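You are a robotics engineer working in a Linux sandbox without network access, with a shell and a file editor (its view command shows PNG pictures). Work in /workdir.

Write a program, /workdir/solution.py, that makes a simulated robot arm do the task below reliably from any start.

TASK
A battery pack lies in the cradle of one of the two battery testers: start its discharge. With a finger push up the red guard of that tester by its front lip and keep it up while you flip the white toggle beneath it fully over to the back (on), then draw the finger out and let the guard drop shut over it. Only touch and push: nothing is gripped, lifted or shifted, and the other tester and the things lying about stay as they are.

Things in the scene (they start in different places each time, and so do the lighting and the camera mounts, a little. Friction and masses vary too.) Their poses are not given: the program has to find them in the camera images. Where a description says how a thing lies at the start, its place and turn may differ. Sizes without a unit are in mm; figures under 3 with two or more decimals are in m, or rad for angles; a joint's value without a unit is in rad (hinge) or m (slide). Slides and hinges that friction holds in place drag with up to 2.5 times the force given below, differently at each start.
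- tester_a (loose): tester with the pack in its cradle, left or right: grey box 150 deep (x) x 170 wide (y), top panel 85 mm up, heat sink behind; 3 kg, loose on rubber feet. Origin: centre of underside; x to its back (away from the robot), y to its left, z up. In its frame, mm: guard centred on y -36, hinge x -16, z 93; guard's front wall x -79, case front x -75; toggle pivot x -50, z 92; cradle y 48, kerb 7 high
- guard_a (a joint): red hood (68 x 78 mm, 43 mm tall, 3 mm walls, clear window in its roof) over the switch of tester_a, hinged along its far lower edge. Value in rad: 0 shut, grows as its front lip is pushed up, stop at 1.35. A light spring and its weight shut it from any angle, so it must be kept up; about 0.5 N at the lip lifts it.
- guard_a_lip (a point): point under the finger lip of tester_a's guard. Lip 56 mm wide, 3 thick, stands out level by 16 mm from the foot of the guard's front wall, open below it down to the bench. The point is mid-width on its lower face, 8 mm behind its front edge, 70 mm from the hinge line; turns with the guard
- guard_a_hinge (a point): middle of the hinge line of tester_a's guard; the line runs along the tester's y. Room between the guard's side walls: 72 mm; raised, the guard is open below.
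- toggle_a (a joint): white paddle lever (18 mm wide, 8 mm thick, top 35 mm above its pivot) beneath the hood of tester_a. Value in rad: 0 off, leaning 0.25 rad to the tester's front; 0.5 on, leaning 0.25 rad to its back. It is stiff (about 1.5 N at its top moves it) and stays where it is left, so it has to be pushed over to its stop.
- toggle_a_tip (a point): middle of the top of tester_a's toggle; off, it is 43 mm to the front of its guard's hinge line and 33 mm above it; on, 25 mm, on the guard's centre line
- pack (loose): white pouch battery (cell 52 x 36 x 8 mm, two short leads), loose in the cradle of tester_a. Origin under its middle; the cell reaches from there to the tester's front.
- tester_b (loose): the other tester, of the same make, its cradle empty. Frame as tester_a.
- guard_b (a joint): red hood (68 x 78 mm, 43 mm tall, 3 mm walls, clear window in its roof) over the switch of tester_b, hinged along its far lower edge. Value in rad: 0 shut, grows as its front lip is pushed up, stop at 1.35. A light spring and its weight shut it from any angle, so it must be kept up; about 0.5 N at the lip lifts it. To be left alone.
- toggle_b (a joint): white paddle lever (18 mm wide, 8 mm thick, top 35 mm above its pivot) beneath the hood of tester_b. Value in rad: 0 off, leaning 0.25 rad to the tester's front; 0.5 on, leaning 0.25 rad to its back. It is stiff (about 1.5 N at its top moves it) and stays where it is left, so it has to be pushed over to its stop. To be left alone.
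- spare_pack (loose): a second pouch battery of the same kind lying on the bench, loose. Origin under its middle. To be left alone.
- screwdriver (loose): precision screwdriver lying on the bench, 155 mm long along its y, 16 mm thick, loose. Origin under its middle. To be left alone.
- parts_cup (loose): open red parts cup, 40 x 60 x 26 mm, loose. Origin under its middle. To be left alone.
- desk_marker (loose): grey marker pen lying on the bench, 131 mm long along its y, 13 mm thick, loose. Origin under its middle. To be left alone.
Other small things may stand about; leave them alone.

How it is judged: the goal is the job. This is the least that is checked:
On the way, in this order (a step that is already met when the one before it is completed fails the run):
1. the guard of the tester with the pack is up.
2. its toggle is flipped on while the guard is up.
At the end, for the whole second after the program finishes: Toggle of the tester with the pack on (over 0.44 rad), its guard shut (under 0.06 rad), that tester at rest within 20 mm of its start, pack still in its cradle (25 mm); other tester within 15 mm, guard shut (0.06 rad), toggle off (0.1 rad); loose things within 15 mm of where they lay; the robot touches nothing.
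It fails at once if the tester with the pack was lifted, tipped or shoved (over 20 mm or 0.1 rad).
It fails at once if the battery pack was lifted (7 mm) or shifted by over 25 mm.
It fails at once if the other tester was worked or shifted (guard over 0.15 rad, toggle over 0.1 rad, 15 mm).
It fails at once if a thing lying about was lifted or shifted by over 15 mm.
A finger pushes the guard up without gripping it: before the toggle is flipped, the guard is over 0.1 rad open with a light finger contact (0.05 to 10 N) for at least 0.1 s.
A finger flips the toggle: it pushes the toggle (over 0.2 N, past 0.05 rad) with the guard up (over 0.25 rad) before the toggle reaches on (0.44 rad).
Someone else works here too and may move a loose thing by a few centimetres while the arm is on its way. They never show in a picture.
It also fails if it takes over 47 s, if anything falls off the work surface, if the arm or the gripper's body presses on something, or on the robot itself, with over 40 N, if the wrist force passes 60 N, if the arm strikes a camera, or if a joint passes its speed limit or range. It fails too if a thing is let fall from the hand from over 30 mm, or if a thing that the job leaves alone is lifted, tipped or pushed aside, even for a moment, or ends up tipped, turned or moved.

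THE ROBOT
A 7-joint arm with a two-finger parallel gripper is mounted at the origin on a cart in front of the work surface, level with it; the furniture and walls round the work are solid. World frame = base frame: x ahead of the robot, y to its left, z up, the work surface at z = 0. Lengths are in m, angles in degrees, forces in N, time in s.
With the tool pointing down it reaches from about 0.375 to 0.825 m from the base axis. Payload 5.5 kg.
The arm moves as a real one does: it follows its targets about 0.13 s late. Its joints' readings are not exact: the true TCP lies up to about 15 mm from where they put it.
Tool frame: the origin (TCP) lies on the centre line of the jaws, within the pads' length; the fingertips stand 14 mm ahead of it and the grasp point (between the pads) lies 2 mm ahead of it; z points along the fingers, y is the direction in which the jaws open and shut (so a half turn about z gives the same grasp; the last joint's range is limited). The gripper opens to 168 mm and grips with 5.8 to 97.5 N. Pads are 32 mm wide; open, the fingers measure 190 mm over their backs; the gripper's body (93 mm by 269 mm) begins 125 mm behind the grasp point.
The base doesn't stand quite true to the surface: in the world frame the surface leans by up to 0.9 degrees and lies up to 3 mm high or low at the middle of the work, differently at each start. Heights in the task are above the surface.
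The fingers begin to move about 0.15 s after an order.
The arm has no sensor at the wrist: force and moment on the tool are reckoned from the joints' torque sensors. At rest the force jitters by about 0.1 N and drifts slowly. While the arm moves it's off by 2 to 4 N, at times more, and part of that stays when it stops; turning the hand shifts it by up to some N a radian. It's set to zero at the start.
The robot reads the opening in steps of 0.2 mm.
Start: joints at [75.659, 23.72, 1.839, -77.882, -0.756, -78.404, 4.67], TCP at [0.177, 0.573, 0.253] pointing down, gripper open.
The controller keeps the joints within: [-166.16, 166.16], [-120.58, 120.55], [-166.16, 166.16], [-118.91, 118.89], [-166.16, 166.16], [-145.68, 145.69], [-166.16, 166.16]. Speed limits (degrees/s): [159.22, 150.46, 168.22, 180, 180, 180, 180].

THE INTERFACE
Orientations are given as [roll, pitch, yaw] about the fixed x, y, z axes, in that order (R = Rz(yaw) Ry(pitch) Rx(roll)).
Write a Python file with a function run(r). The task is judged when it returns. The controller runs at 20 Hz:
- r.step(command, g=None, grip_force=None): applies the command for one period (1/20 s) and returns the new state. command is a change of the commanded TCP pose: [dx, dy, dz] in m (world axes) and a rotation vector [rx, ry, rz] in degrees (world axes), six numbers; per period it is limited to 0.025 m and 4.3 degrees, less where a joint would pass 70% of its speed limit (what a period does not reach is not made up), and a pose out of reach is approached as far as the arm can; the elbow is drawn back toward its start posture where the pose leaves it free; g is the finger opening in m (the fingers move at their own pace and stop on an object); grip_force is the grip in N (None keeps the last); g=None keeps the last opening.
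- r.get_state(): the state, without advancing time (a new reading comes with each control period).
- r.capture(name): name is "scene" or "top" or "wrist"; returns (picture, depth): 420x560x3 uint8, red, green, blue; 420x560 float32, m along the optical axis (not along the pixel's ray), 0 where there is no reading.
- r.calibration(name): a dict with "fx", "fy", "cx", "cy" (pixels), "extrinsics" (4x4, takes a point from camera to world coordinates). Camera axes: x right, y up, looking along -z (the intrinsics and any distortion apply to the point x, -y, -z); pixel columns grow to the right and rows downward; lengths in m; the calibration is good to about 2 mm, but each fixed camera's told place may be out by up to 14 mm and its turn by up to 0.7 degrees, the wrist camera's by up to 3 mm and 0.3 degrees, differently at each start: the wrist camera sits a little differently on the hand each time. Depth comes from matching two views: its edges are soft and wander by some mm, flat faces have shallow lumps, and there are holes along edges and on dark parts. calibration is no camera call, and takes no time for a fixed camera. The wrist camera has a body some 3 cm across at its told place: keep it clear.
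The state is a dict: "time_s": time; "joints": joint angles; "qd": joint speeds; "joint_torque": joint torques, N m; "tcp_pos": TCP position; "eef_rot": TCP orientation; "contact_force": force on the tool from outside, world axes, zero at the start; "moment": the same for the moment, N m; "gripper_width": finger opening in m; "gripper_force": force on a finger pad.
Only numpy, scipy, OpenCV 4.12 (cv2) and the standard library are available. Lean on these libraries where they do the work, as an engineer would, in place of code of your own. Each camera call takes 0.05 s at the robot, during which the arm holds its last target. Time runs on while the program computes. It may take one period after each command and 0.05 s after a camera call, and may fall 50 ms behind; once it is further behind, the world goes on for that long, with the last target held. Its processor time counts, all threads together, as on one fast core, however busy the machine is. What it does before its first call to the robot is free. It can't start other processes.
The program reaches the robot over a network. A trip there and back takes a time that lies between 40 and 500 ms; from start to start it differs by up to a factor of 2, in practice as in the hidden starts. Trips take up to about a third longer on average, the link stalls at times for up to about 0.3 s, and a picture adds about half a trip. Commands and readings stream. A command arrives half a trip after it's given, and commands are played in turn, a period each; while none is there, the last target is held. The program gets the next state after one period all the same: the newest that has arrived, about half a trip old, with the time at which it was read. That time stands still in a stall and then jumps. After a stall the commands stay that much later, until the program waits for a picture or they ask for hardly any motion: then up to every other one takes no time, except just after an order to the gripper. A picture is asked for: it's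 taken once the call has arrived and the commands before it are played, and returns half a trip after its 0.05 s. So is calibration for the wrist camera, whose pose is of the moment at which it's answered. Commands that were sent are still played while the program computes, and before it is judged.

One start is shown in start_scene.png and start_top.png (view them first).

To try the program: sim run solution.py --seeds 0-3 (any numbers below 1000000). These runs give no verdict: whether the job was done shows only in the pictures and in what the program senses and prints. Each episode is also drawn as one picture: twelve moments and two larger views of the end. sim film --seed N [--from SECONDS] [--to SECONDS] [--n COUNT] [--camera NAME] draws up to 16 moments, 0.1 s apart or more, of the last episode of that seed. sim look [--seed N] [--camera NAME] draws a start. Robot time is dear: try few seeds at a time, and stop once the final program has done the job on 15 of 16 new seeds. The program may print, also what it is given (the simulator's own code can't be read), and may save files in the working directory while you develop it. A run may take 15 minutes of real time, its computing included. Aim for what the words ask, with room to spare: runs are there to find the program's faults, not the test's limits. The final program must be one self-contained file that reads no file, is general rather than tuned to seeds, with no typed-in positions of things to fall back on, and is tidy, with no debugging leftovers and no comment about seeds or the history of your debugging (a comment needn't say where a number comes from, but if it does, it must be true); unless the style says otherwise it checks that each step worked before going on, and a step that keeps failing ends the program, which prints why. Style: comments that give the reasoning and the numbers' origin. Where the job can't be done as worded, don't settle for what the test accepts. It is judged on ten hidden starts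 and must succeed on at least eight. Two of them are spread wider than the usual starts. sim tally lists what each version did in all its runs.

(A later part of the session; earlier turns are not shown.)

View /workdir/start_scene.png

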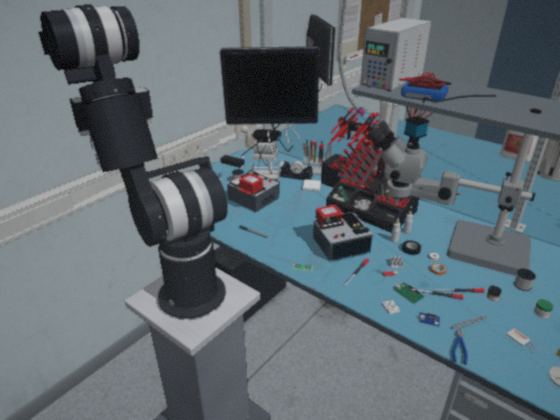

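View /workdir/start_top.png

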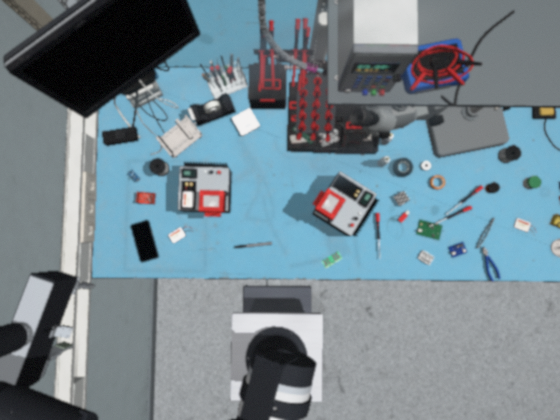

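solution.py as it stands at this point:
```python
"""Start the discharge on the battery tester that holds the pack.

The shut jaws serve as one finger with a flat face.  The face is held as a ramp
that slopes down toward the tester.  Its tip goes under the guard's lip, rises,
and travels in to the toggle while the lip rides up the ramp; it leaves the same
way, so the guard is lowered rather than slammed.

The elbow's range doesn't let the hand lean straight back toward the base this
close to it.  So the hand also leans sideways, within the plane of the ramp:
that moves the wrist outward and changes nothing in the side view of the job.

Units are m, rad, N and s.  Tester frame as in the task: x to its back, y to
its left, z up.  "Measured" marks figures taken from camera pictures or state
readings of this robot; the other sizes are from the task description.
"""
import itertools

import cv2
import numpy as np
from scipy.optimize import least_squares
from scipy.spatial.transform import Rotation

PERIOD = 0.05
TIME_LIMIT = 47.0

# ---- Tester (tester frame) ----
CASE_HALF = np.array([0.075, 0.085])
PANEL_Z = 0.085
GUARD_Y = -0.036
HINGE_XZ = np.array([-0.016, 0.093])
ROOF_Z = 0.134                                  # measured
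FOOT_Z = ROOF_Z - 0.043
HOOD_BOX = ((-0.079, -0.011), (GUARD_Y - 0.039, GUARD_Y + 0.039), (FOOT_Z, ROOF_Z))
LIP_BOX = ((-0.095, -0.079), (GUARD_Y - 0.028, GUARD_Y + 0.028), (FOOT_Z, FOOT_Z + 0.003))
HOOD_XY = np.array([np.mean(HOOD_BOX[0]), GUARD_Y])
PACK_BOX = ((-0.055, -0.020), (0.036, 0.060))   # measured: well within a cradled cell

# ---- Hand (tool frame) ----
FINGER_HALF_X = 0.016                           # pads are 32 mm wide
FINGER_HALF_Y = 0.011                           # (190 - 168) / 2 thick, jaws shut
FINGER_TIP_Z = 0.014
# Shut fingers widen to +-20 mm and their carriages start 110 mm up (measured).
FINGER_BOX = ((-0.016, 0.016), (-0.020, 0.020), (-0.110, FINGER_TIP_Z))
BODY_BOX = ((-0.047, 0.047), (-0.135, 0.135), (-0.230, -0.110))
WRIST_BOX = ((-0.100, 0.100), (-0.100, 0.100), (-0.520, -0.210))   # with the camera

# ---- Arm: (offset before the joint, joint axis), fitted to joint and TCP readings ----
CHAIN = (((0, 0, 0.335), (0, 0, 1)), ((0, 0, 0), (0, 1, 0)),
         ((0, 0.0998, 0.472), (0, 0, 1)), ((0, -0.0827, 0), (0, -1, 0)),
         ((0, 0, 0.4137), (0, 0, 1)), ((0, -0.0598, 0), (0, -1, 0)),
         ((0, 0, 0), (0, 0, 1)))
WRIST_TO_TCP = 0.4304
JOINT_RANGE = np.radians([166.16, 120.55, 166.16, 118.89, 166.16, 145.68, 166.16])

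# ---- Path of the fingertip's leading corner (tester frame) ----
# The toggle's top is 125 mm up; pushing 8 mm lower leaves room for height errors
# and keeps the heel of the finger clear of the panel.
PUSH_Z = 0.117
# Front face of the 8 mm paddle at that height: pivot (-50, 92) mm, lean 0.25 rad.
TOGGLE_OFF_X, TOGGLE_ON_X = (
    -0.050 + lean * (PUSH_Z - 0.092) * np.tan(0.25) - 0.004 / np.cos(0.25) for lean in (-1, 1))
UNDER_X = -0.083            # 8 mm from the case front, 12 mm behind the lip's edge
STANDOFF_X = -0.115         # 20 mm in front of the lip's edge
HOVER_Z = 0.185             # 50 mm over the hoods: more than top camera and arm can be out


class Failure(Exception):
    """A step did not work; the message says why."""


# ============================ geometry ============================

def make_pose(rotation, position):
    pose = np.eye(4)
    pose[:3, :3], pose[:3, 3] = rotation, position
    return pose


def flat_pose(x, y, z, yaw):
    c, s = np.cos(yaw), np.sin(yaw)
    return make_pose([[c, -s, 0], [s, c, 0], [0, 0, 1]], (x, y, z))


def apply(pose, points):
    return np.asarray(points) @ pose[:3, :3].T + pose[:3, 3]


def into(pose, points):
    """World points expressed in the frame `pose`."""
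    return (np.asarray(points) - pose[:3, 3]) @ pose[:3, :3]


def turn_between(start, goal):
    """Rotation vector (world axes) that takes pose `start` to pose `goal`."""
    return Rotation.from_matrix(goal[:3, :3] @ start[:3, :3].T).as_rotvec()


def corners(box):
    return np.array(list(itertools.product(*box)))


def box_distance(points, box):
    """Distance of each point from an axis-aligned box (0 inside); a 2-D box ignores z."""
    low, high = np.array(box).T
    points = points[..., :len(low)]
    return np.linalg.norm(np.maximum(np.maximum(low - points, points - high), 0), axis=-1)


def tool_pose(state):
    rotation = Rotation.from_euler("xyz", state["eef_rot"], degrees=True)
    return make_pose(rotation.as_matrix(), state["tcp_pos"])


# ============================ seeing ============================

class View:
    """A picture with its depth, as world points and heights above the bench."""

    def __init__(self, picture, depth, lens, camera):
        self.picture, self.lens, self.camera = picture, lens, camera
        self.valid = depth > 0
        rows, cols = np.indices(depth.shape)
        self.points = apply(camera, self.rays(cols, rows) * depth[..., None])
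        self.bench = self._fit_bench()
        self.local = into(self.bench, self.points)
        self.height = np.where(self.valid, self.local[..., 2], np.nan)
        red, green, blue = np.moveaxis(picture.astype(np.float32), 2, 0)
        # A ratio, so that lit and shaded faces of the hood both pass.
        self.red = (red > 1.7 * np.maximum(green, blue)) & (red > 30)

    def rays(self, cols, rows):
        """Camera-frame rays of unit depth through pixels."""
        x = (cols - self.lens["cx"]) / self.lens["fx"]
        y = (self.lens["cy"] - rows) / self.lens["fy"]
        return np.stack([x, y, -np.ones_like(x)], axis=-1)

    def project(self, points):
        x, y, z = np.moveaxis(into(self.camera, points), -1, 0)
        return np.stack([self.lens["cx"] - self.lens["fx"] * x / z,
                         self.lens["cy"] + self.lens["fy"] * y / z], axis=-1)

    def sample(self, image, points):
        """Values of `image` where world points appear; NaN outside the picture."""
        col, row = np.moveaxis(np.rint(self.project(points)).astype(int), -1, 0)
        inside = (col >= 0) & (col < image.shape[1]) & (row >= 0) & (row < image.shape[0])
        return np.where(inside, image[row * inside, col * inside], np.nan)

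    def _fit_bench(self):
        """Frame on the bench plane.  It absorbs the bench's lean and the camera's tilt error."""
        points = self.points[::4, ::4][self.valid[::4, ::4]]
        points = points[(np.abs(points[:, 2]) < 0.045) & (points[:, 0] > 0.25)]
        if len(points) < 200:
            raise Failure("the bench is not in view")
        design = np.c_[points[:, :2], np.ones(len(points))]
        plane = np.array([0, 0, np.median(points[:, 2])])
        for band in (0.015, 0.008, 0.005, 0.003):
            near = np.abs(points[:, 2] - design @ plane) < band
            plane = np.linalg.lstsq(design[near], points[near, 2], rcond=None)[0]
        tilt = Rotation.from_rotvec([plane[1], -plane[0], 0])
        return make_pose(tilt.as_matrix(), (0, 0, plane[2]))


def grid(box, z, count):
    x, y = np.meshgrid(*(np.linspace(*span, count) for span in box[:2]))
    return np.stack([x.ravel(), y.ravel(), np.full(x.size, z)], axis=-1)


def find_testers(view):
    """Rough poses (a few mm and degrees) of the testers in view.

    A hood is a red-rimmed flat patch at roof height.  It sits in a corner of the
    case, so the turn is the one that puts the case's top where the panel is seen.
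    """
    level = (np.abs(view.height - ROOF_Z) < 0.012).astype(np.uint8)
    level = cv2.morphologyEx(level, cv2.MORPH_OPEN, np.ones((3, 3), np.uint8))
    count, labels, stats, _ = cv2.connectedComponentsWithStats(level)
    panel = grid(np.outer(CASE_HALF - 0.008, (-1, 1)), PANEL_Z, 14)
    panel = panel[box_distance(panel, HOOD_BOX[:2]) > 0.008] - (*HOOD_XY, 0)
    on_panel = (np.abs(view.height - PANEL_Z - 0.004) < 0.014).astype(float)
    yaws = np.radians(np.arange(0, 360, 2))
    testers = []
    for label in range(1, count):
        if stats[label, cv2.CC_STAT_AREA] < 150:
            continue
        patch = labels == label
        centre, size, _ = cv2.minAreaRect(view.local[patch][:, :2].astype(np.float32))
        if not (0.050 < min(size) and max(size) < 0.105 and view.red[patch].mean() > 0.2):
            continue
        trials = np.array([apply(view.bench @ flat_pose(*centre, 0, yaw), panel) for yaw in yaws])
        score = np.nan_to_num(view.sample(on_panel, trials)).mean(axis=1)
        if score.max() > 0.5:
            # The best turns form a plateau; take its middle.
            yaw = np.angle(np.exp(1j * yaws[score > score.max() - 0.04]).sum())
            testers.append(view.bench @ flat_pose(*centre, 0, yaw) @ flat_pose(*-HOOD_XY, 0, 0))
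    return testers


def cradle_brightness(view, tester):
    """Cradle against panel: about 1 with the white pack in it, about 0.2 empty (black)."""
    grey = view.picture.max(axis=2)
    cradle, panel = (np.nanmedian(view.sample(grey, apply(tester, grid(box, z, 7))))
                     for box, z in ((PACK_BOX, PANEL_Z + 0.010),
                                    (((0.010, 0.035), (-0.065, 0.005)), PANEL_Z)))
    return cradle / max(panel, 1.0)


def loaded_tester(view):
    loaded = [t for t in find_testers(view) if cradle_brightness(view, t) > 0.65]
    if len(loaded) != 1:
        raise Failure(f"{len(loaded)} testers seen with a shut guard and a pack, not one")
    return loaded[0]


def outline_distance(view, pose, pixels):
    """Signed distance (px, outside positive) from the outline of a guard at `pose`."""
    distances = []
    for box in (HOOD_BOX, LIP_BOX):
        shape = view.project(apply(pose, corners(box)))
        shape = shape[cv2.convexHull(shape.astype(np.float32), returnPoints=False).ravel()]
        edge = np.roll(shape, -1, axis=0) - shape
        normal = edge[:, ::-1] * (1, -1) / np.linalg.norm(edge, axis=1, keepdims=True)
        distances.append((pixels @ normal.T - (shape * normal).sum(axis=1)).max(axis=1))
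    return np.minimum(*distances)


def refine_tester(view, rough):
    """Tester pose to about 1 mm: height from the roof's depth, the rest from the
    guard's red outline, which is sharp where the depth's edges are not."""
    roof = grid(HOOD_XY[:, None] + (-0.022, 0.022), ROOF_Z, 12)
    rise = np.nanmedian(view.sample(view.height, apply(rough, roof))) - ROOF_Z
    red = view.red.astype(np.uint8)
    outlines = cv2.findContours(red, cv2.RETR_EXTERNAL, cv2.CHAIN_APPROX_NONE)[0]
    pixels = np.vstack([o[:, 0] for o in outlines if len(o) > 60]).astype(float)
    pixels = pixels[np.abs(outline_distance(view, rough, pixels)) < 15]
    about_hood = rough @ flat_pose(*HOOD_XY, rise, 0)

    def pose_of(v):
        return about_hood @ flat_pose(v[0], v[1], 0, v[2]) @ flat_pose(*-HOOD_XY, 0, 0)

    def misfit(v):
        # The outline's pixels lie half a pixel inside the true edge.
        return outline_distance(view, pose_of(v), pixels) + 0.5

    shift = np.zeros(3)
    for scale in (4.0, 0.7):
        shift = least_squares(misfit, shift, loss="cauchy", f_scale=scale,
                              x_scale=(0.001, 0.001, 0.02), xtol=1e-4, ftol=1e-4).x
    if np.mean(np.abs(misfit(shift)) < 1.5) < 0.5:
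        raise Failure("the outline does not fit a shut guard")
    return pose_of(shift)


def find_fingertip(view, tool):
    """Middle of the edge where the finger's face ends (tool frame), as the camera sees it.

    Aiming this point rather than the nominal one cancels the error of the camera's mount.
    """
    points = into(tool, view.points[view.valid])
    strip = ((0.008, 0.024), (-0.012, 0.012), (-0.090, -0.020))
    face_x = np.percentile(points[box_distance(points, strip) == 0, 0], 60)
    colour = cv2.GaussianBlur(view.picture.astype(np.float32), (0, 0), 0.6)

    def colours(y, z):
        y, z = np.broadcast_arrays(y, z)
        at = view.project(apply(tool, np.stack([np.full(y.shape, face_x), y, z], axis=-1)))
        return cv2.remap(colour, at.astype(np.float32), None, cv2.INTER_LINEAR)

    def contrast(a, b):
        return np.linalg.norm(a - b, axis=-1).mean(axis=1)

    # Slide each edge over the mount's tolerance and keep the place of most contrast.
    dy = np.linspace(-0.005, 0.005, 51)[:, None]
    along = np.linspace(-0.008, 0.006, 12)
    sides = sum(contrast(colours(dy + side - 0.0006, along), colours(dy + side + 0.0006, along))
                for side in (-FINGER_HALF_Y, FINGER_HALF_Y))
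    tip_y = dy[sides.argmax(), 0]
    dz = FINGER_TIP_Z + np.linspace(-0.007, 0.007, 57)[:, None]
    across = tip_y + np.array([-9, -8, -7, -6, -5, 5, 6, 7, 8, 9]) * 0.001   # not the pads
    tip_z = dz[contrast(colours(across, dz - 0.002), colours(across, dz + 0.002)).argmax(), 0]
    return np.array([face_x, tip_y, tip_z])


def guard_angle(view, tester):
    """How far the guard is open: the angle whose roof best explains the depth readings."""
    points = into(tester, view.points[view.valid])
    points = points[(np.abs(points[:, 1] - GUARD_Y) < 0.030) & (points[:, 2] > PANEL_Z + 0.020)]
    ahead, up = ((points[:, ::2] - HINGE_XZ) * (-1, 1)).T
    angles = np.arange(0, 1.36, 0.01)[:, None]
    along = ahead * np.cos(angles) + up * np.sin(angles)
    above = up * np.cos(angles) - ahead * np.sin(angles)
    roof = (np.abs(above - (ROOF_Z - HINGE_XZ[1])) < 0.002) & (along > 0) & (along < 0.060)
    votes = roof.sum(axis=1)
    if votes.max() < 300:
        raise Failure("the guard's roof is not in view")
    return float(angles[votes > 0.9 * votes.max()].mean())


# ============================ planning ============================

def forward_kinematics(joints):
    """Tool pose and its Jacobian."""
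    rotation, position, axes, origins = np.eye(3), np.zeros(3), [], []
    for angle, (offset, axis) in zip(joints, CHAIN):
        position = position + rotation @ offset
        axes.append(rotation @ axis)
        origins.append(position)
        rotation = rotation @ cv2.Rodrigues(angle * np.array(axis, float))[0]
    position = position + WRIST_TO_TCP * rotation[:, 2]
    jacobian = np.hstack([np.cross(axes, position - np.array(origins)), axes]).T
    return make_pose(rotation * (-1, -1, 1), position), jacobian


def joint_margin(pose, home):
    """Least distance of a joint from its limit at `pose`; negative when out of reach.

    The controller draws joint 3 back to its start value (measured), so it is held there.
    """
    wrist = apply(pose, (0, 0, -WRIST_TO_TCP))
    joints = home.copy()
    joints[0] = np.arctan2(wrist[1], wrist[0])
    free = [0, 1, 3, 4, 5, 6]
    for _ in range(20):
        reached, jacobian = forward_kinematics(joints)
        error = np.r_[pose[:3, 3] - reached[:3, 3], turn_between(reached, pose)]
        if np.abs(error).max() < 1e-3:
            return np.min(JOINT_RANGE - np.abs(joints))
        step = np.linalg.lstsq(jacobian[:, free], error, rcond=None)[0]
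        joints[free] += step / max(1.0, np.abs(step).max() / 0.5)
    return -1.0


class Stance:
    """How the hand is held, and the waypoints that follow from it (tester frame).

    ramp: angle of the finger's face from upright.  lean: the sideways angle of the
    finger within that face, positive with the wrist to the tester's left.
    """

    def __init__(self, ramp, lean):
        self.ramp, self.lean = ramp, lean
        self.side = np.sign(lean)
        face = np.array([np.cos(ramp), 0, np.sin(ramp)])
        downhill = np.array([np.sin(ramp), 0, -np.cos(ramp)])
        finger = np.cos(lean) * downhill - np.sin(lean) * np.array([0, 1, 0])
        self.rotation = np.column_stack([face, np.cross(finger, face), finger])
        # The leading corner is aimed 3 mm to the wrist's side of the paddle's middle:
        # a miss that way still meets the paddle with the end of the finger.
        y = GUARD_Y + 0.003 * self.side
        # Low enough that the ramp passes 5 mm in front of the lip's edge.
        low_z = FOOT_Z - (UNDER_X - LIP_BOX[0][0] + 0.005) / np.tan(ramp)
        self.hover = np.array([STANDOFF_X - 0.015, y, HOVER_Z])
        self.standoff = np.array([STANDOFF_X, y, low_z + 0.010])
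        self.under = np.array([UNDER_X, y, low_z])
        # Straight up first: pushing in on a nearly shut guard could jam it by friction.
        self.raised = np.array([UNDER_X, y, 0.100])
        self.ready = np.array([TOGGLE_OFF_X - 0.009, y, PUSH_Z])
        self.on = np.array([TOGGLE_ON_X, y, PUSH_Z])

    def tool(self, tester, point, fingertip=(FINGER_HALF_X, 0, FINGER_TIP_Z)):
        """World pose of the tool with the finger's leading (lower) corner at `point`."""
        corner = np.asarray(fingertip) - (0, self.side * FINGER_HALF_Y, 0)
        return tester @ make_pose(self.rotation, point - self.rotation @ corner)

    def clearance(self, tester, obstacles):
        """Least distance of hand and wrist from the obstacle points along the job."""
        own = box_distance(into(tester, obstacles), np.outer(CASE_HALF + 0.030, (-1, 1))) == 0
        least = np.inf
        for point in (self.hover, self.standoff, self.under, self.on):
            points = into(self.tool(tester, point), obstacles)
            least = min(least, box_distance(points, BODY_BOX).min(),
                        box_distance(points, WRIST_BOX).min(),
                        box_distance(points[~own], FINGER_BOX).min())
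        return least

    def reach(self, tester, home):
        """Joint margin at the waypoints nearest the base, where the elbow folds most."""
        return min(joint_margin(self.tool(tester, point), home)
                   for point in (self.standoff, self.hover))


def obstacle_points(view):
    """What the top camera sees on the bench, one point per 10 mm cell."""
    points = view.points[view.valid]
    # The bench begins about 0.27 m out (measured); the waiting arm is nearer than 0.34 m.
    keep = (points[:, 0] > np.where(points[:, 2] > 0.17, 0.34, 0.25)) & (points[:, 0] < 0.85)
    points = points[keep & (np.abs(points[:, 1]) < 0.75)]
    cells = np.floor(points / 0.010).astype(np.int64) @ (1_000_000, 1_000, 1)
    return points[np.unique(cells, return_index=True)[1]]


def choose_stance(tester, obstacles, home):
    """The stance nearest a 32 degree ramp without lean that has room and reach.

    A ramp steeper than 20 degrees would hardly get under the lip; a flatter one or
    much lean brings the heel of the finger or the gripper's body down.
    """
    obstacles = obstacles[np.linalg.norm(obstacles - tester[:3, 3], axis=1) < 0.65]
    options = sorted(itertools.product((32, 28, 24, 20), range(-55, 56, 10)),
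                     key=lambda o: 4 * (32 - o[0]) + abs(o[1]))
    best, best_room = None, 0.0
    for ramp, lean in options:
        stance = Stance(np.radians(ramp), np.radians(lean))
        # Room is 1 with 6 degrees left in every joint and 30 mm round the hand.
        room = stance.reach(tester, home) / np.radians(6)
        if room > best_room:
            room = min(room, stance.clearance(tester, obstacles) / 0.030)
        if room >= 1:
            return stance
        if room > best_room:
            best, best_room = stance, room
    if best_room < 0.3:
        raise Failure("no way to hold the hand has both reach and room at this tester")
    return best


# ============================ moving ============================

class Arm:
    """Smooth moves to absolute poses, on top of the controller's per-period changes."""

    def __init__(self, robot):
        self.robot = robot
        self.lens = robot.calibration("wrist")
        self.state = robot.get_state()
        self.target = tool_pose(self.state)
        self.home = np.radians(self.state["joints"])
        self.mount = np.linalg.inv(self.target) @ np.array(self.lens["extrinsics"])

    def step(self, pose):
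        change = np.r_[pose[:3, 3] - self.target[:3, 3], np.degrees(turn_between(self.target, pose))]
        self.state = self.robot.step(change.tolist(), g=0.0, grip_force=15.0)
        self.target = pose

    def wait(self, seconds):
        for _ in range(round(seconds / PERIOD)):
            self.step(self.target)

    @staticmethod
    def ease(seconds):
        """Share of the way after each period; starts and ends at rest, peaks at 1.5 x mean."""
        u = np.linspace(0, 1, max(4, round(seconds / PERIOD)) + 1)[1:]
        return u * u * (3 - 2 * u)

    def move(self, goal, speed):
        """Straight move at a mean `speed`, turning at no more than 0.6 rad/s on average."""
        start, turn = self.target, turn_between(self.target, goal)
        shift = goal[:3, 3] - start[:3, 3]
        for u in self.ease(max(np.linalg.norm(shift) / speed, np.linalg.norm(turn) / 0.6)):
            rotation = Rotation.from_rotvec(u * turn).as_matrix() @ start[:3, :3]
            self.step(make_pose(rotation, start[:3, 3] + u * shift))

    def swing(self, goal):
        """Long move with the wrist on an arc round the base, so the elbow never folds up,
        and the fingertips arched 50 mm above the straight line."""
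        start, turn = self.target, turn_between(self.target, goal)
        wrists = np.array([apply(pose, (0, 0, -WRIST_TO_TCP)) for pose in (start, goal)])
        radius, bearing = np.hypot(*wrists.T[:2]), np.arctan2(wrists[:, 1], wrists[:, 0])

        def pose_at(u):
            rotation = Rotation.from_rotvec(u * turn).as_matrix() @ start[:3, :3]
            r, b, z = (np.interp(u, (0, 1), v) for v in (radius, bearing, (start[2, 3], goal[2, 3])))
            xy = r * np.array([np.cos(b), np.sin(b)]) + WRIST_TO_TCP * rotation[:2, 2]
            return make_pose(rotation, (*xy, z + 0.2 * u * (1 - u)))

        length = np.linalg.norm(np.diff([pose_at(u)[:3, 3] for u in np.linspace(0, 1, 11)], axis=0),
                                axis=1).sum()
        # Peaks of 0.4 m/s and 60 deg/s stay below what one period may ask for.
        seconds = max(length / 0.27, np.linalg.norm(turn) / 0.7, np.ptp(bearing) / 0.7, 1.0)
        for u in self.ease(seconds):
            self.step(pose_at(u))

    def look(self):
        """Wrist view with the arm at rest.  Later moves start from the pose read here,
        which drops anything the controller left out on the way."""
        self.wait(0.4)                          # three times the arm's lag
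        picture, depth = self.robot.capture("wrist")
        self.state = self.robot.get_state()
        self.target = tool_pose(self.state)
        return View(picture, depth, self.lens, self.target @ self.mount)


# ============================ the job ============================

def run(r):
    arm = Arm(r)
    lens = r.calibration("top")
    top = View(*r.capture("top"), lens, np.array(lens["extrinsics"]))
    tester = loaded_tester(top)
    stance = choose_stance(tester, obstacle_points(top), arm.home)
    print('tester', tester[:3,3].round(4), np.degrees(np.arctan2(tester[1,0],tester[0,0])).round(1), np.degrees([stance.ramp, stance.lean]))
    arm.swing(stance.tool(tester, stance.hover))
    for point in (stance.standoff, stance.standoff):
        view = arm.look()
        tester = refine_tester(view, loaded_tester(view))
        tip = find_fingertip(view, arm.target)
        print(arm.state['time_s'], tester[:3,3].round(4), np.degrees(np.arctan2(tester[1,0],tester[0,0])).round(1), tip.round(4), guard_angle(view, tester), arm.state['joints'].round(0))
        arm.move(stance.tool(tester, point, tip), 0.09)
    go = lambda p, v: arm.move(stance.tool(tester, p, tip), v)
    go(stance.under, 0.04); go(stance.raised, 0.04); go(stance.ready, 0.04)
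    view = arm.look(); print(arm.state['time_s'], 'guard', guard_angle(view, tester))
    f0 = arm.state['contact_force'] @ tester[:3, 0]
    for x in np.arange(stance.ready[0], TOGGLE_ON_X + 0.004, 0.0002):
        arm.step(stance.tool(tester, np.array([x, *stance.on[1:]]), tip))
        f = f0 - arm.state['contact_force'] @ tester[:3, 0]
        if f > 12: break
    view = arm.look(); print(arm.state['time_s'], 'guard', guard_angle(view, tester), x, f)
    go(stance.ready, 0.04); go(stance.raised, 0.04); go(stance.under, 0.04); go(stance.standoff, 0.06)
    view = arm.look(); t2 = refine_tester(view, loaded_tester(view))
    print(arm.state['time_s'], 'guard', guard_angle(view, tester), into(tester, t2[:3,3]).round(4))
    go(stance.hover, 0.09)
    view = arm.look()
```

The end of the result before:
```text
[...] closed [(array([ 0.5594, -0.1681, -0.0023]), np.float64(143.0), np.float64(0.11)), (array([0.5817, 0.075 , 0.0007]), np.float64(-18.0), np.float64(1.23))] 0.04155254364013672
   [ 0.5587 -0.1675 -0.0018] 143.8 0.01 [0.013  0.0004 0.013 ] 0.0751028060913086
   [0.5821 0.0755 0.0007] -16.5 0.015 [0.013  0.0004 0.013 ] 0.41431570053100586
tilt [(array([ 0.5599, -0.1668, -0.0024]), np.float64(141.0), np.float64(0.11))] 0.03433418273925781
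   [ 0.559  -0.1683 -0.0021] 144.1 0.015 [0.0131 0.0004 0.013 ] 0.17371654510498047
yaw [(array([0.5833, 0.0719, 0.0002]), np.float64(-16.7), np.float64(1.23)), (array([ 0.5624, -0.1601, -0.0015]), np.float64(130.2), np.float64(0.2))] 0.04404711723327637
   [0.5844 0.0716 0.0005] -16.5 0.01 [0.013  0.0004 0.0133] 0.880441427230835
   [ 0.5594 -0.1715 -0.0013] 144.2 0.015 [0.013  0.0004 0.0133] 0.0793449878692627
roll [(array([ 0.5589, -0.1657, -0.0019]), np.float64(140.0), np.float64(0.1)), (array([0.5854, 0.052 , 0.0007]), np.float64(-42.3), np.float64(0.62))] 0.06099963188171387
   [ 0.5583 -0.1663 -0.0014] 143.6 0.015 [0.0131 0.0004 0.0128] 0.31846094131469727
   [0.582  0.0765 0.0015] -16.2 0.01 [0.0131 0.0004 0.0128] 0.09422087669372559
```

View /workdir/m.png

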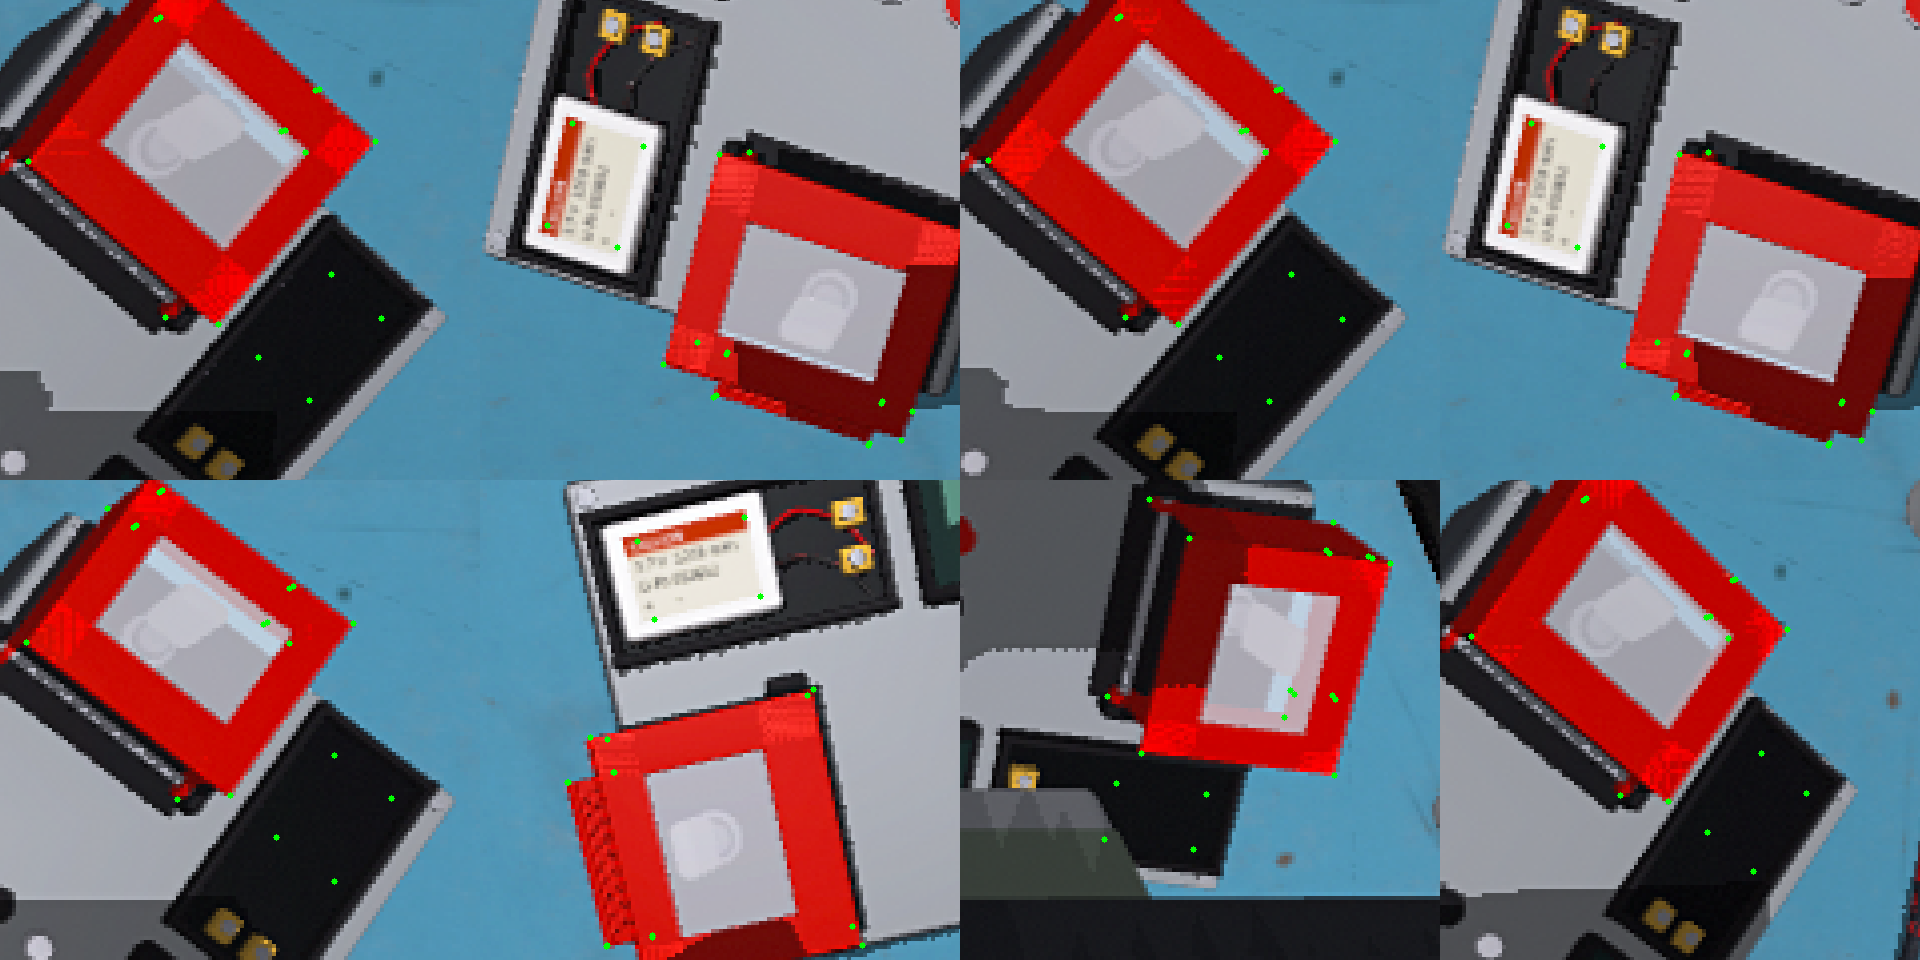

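```bash
cd /workdir; python3 - <<'E'
s=open('solution.py').read()
s=s.replace("box_distance(points[~own], FINGER_BOX).min())","box_distance(points[~own], FINGER_BOX).min() + 0.015)")
open('solution.py','w').write(s)
E
cat > dev/go.sh <<'E'
cd /workdir; cat solution.py dev/foot.py > dev/logged.py; sim run dev/logged.py --seeds $1
E
bash dev/go.sh 0
```

```text
seed 0: ran (23.84 s, 1.29 s of it while the program computed)
  peaks (forces smoothed over 0.04 s; joint_speed as a share of its limit): {'wrist_N': 13.13, 'joint_speed': 0.24}
  printed:
    tester [0.5904 0.0646 0.0101] -20.0 [28. 35.]
    3.875 [ 0.5835  0.0764 -0.002 ] -16.4 [0.0131 0.0004 0.0128] 0.015 [  69.   33.  -27. -102.  -24.  -73.   84.]
    6.1167 [ 0.5827  0.0744 -0.0022] -16.4 [0.013  0.0004 0.013 ] 0.015 [  66.   42.  -23. -109.  -26.  -56.   91.]
    9.5917 guard 0.63
    16.7667 guard 0.9250000000000002 -0.043911888126462725 9.827173754100517
    20.2083 guard 0.015 [0.0021 0.0005 0.0004]
    log 92179961
seed 0 drawn, picture: /workdir/pics/film_2_0.png
1 run
```

```bash
cd /workdir; cat > dev/t2.py <<'E'
import sys,time;sys.path.insert(0,'.')
from solution import *
import pickle
np.set_printoptions(precision=4,suppress=True,linewidth=170)
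def load(key):
    log,caps=pickle.load(open(f'dev/log_{key}.pkl','rb'))
    c=[k for k in caps if k[:2]==('cal','wrist')][0];mount=np.linalg.inv(tool_pose(c[3]))@c[2]['extrinsics']
    W=[k for k in caps if k[:2]==('cap','wrist')]
    return log,caps,W,[View(*k[2],c[2],tool_pose(k[3])@mount) for k in W]
if __name__=='__main__':
    log,caps,W,V=load(sys.argv[1])
    t=refine_tester(V[1],loaded_tester(V[1]));tip=find_fingertip(V[1],tool_pose(W[1][3]))
    side=np.sign(-tool_pose(W[1][3])[:3,2]@t[:3,1]);cor=tip-(0,side*.011,0)
    for c,s in log[W[1][4]:W[-2][4]:int(sys.argv[2])]:
        print('%.2f'%s['time_s'],(into(t,apply(tool_pose(s),cor))*1000).round(1),(s['contact_force']@t[:3,:3]).round(1))
    I=[v.picture[:330,:,::-1] for v in V]+[V[0].picture[:330]*0]*6
    cv2.imwrite('m.png',np.vstack([np.hstack(I[:3]),np.hstack(I[3:6])]))
E
python3 dev/t2.py 92179961 2; sim film --seed 0 --from 6 --to 20 --n 12
```

View /workdir/m.png

View /workdir/pics/film_2_0.png

```text
6.40 [-115.4  -31.9   69.2] [ 6.5 -5.9  2. ]
6.50 [-115.4  -31.9   69.2] [ 6.5 -5.5  2.1]
6.58 [-115.4  -32.    69.2] [ 6.1 -5.4  1.8]
6.69 [-115.2  -32.8   69. ] [ 6.3 -5.1  2. ]
6.79 [-114.9  -33.5   68.8] [ 5.4 -5.4  1.9]
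6.89 [-113.7  -33.9   68.7] [ 5.3 -4.9  2.5]
7.00 [-110.8  -34.5   68.1] [ 4.5 -6.   1.9]
7.10 [-105.5  -33.6   66.8] [ 4.9 -5.3  2.8]
7.19 [-100.1  -33.3   64.9] [ 6.2 -4.9  2.2]
7.30 [-94.  -33.6  62.6] [ 6.9 -6.9  1.7]
7.40 [-89.1 -33.7  60.9] [ 6.7 -6.6  2.3]
7.49 [-85.6 -33.6  59.8] [ 7.1 -5.9  2.2]
7.60 [-83.5 -33.6  59.3] [ 7.4 -5.2  1.9]
7.68 [-83.1 -33.4  59.2] [ 6.9 -5.1  2.2]
7.80 [-82.8 -32.5  59.9] [ 7.  -4.1  0.8]
7.90 [-83.  -32.7  64.4] [ 6.7 -5.3  1.9]
8.00 [-83.1 -32.5  70.5] [ 5.9 -6.2  2. ]
8.10 [-83.2 -32.1  76.8] [ 6.6 -4.9  1.8]
8.18 [-83.3 -31.9  81.9] [ 6.3 -6.2  1.9]
8.30 [-83.4 -32.   88.5] [ 5.7 -6.2  2.4]
8.40 [-83.3 -32.2  93.5] [ 5.1 -6.   2.1]
8.50 [-83.  -32.7  97.5] [ 6.7 -5.3  2.2]
8.52 [-82.9 -32.8  98. ] [ 6.4 -6.1  2.2]
8.69 [-82.5 -32.9 100.9] [ 5.4 -6.5  1.7]
8.79 [-81.7 -32.6 102.8] [ 2.9 -7.   2.1]
8.90 [-79.1 -33.  106.8] [-3.5 -6.1  4.7]
9.00 [-74.8 -32.6 111.4] [ 3.  -7.   3.7]
9.08 [-71.6 -32.6 114.9] [ 3.6 -6.6  3. ]
9.20 [-68.9 -33.4 117.9] [ 6.2 -6.   3.1]
9.30 [-68.7 -33.8 118. ] [ 5.8 -6.5  2.8]
9.75 [-69.  -32.  117.5] [ 5.7 -7.6  2.1]
9.82 [-69.  -32.  117.5] [ 5.9 -7.5  2. ]
9.95 [-69.2 -32.5 117.3] [ 6.  -6.8  2.8]
10.04 [-69.4 -33.  116.8] [ 4.8 -6.8  2.5]
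10.14 [-69.1 -33.2 116.7] [ 4.8 -6.   3.2]
10.24 [-68.7 -33.5 116.8] [ 5.4 -6.2  3. ]
10.35 [-68.4 -33.8 116.8] [ 5.2 -6.5  3.1]
10.45 [-68.  -33.9 116.8] [ 5.  -6.   2.9]
10.53 [-67.9 -34.  116.7] [ 4.8 -6.   2.9]
10.65 [-67.4 -34.1 116.7] [ 5.1 -5.9  3.3]
10.75 [-67.1 -34.2 116.7] [ 4.7 -5.9  3.3]
10.82 [-66.9 -34.3 116.6] [ 4.8 -6.   3.7]
10.94 [-66.5 -34.4 116.6] [ 4.8 -5.7  3.3]
11.04 [-66.2 -34.6 116.5] [ 4.9 -5.7  3. ]
11.15 [-65.8 -34.8 116.5] [ 4.7 -5.9  2.5]
11.25 [-65.5 -34.9 116.4] [ 4.5 -6.1  2.4]
11.35 [-65.1 -35.  116.4] [ 3.7 -6.3  2.2]
11.43 [-64.6 -34.7 116.6] [ 4.5 -6.4  2. ]
11.55 [-63.9 -34.3 116.7] [ 4.7 -6.1  2.1]
11.65 [-63.4 -34.1 116.7] [ 4.4 -6.2  2.6]
11.75 [-63.  -34.  116.7] [ 4.9 -6.4  2.5]
11.85 [-62.5 -33.9 116.7] [ 5.  -6.3  2.3]
11.95 [-62.1 -33.9 116.7] [ 5.8 -5.8  2. ]
12.05 [-61.7 -33.8 116.7] [ 5.2 -6.1  2. ]
12.14 [-61.3 -33.8 116.7] [ 5.6 -6.   2. ]
12.24 [-60.9 -33.8 116.7] [ 5.3 -5.7  2.1]
12.35 [-60.5 -33.8 116.7] [ 4.8 -5.4  2.5]
12.45 [-60.2 -33.8 116.7] [ 3.4 -5.3  2.8]
12.55 [-59.9 -33.9 116.7] [ 1.3 -4.4  4.2]
12.65 [-59.7 -33.9 116.7] [ 0.2 -4.   5.1]
12.72 [-59.4 -33.9 116.7] [ 0.1 -3.9  5.3]
12.85 [-58.9 -34.  116.8] [ 0.5 -3.9  5.4]
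12.93 [-58.5 -34.  116.8] [ 0.4 -4.2  5.8]
13.05 [-58.1 -34.  116.8] [ 1.  -4.6  5.7]
13.15 [-57.6 -34.  116.8] [ 1.  -4.3  6.2]
13.25 [-57.3 -34.  116.8] [ 0.6 -4.8  6. ]
13.35 [-56.8 -34.  116.9] [ 0.3 -5.2  6.6]
13.44 [-56.5 -34.  116.8] [-0.5 -4.9  6.2]
13.55 [-56.  -34.1 116.9] [-0.4 -4.8  6.5]
13.65 [-55.6 -34.  116.9] [ 0.  -5.5  6.1]
13.75 [-55.2 -34.1 116.9] [ 0.5 -5.4  6.1]
13.85 [-54.8 -34.1 116.9] [ 0.4 -5.1  6.7]
13.95 [-54.4 -34.1 116.9] [-0.4 -5.1  6.7]
14.04 [-54.  -34.  116.9] [-0.2 -4.6  7. ]
14.15 [-53.5 -34.1 116.9] [-0.2 -4.6  7. ]
14.25 [-53.2 -34.1 117. ] [-0.2 -4.8  7.4]
14.34 [-52.8 -34.1 117. ] [-0.2 -5.2  7.3]
14.45 [-52.3 -34.1 117. ] [ 0.2 -5.6  7.3]
14.54 [-51.9 -34.  117. ] [ 0.3 -5.8  7.1]
14.65 [-51.5 -34.1 117. ] [ 0.6 -6.   6.8]
14.73 [-51.1 -34.1 117. ] [ 0.6 -5.9  6.9]
14.85 [-50.6 -34.  117. ] [ 1.  -6.3  7.2]
14.94 [-50.2 -34.  117. ] [ 1.2 -6.3  7.1]
15.03 [-49.8 -34.  117. ] [ 1.1 -6.2  7.3]
15.12 [-49.5 -34.  117. ] [ 0.7 -6.3  7.4]
15.25 [-49. -34. 117.] [ 1.1 -6.6  7.7]
15.34 [-48.6 -34.  117. ] [ 1.2 -6.9  7.3]
15.44 [-48.1 -33.9 117. ] [ 1.1 -7.3  7. ]
15.54 [-47.8 -33.9 117. ] [ 1.2 -7.8  6.9]
15.65 [-47.3 -33.8 117. ] [ 2.2 -7.7  6.4]
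15.72 [-47.  -33.8 117. ] [ 2.4 -7.3  6.4]
15.85 [-46.6 -33.8 116.9] [-0.4 -6.9  7.4]
15.94 [-46.5 -33.9 116.9] [-2.1 -6.   7.9]
16.03 [-46.3 -33.9 116.9] [-3.7 -5.7  8.9]
16.14 [-46.  -34.  116.9] [-4.1 -6.   8.9]
16.25 [-45.6 -34.  117. ] [-3.8 -6.4  8.6]
16.35 [-45.2 -34.1 117. ] [-4.4 -6.8  8.8]
16.40 [-45.1 -34.1 117. ] [-4.5 -6.9  8.8]
16.55 [-44.9 -34.1 116.9] [-4.2 -5.9  9.3]
17.01 [-44.9 -34.1 116.9] [-4.8 -6.  10. ]
17.10 [-44.9 -34.1 116.8] [-4.8 -5.8 10.1]
17.21 [-45.  -34.  116.9] [-2.6 -6.8  7. ]
17.31 [-46.6 -33.6 117.2] [ 6.3 -6.5  1.9]
17.41 [-51.8 -33.2 117.2] [ 7.3 -7.2  1.6]
17.51 [-58.9 -32.8 117.4] [ 6.4 -8.3  0.9]
17.61 [-64.9 -32.  117.3] [ 4.6 -5.9  0.5]
17.69 [-67.6 -31.6 117.3] [ 4.8 -6.1  1.1]
17.81 [-69.5 -32.2 116.6] [ 5.5 -4.9  1.8]
17.90 [-72.  -33.7 115.4] [ 6.1 -5.9  1.9]
18.00 [-75.3 -33.5 111. ] [ 6.5 -5.7  3.5]
18.11 [-79.3 -33.3 105.3] [ 6.3 -5.8  2.1]
18.20 [-81.7 -33.1 101.7] [ 5.4 -6.6  0.8]
18.31 [-82.6 -32.9  99.8] [ 5.9 -7.5  1.8]
18.38 [-82.6 -32.8  98.9] [ 4.6 -8.3  2.9]
18.50 [-83.1 -32.8  95.1] [-0.7 -8.5  4.8]
18.61 [-83.8 -32.9  91. ] [-2.3 -7.8  3.2]
18.70 [-84.2 -32.8  87.3] [-1.6 -9.1  2.8]
18.81 [-84.7 -32.6  81.2] [ 1.8 -9.6  2.3]
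18.88 [-84.6 -31.7  76.3] [ 7.8 -6.6  2.2]
19.01 [-83.7 -30.8  69.2] [ 6.  -6.2  2.1]
19.11 [-83.3 -31.7  64.4] [ 6.8 -5.3  2.7]
19.21 [-83.  -32.5  60.9] [ 6.1 -5.1  1.9]
19.30 [-82.8 -32.9  59.2] [ 5.9 -5.4  1.7]
19.41 [-83.7 -34.2  58.9] [ 6.6 -5.8  1.6]
19.51 [-87.5 -34.5  59.3] [ 8.1 -5.2  1.5]
19.61 [-96.3 -34.2  62.2] [ 6.9 -5.   2.6]
19.70 [-104.6  -32.7   65.4] [ 6.1 -6.6  2.9]
19.79 [-110.8  -31.4   67.9] [ 5.2 -6.2  2.8]
19.91 [-114.1  -30.9   69.1] [ 6.  -5.8  2.6]
20.00 [-114.3  -31.3   69.2] [ 6.3 -5.8  2.7]
picture: /workdir/pics/part_0_0.png
```

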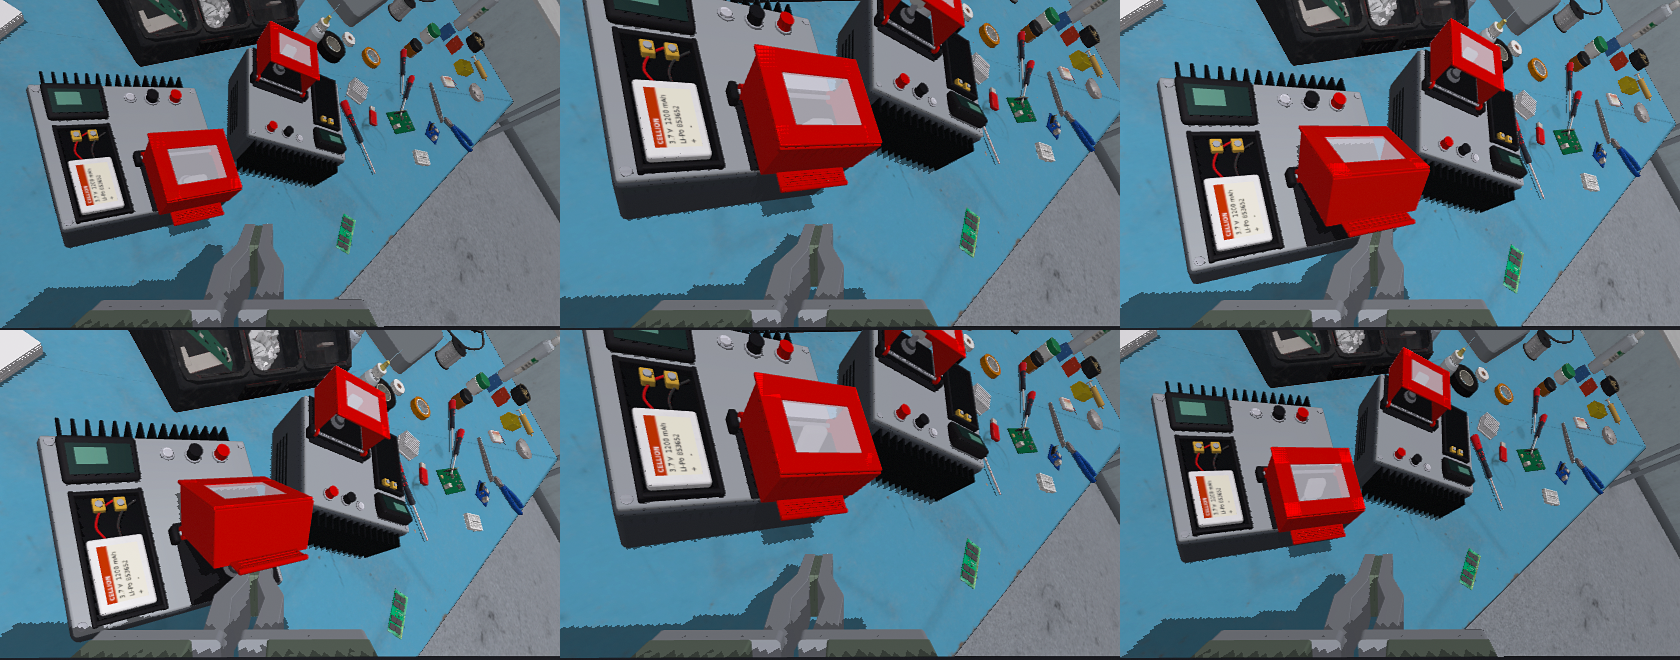

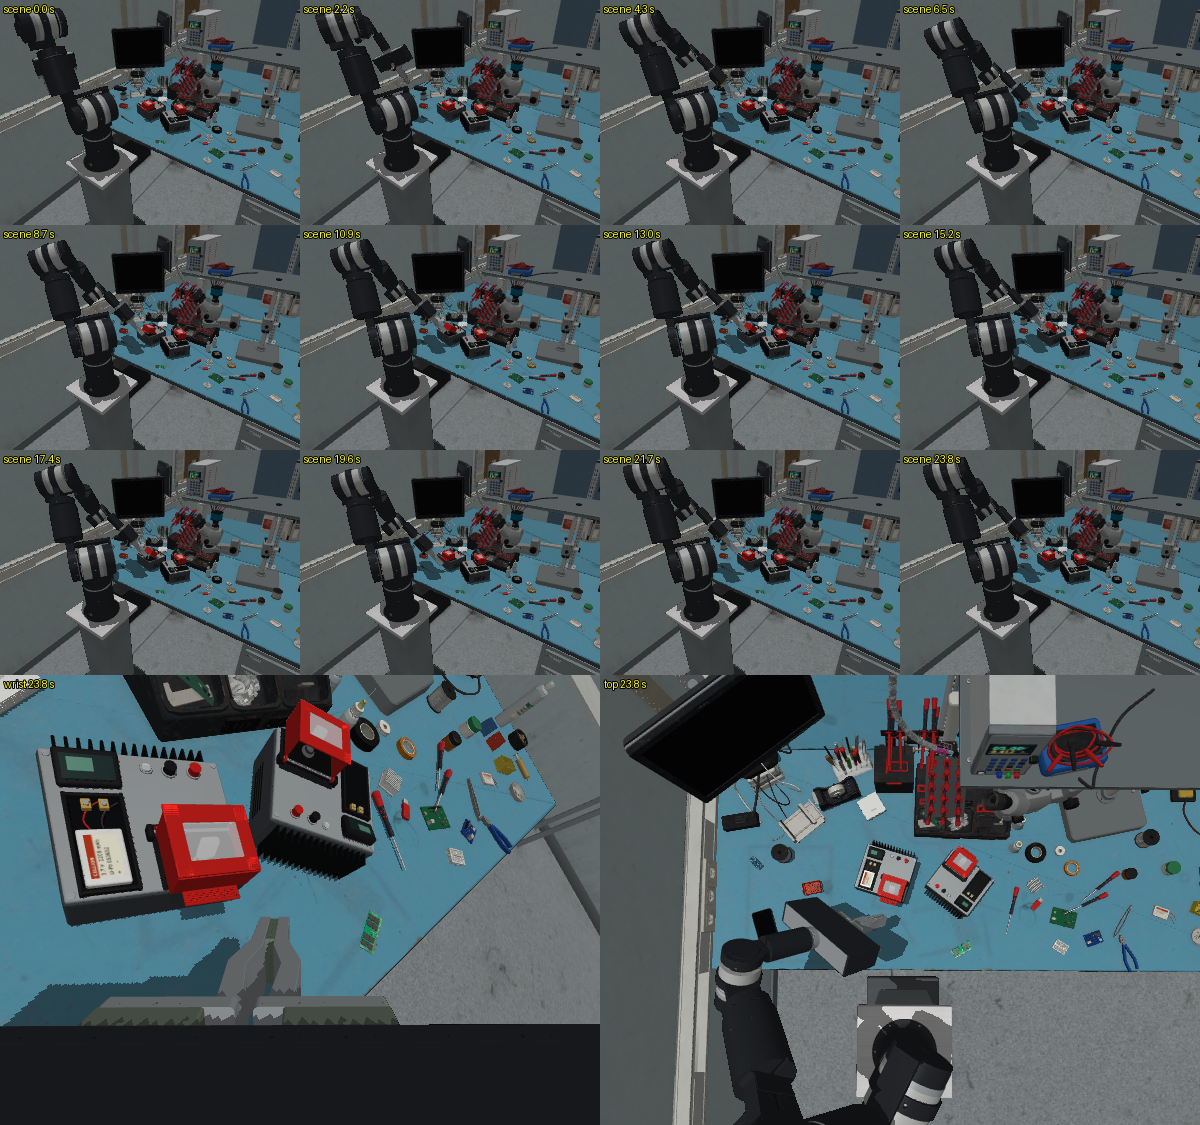

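```bash
cd /workdir; cat > dev/t3.py <<'E'
from t2 import *
rows=[]
for key in sys.argv[1:]:
  log,caps,W,V=load(key);out=[]
  for i in (0,1,-2,-1):
    v=V[i];t=refine_tester(v,loaded_tester(v))
    c0=v.project(apply(t,(-.045,GUARD_Y,.125))).astype(int);k=6
    b=v.picture[c0[1]-40:c0[1]+40,c0[0]-40:c0[0]+40,::-1].astype(float)
    m=np.median(b[30:50,30:50]);b=np.clip((b-m)*4+128,0,255).astype('uint8')
    b=cv2.resize(b,None,fx=k,fy=k,interpolation=cv2.INTER_NEAREST)
    a=-.25 if i>=0 else .25
    P=corners(((-.004,.004),(-.009,.009),(.035,.035)))@Rotation.from_euler('y',a).as_matrix().T+(-.05,GUARD_Y,.092)
    for p in v.project(apply(t,P)): cv2.circle(b,tuple(((p-c0+40.5)*k).astype(int)),3,(0,255,0),-1)
    out.append(b)
  rows.append(np.hstack(out))
cv2.imwrite('m.png',np.vstack(rows))
E
python3 dev/t3.py 92179961
```

View /workdir/m.png

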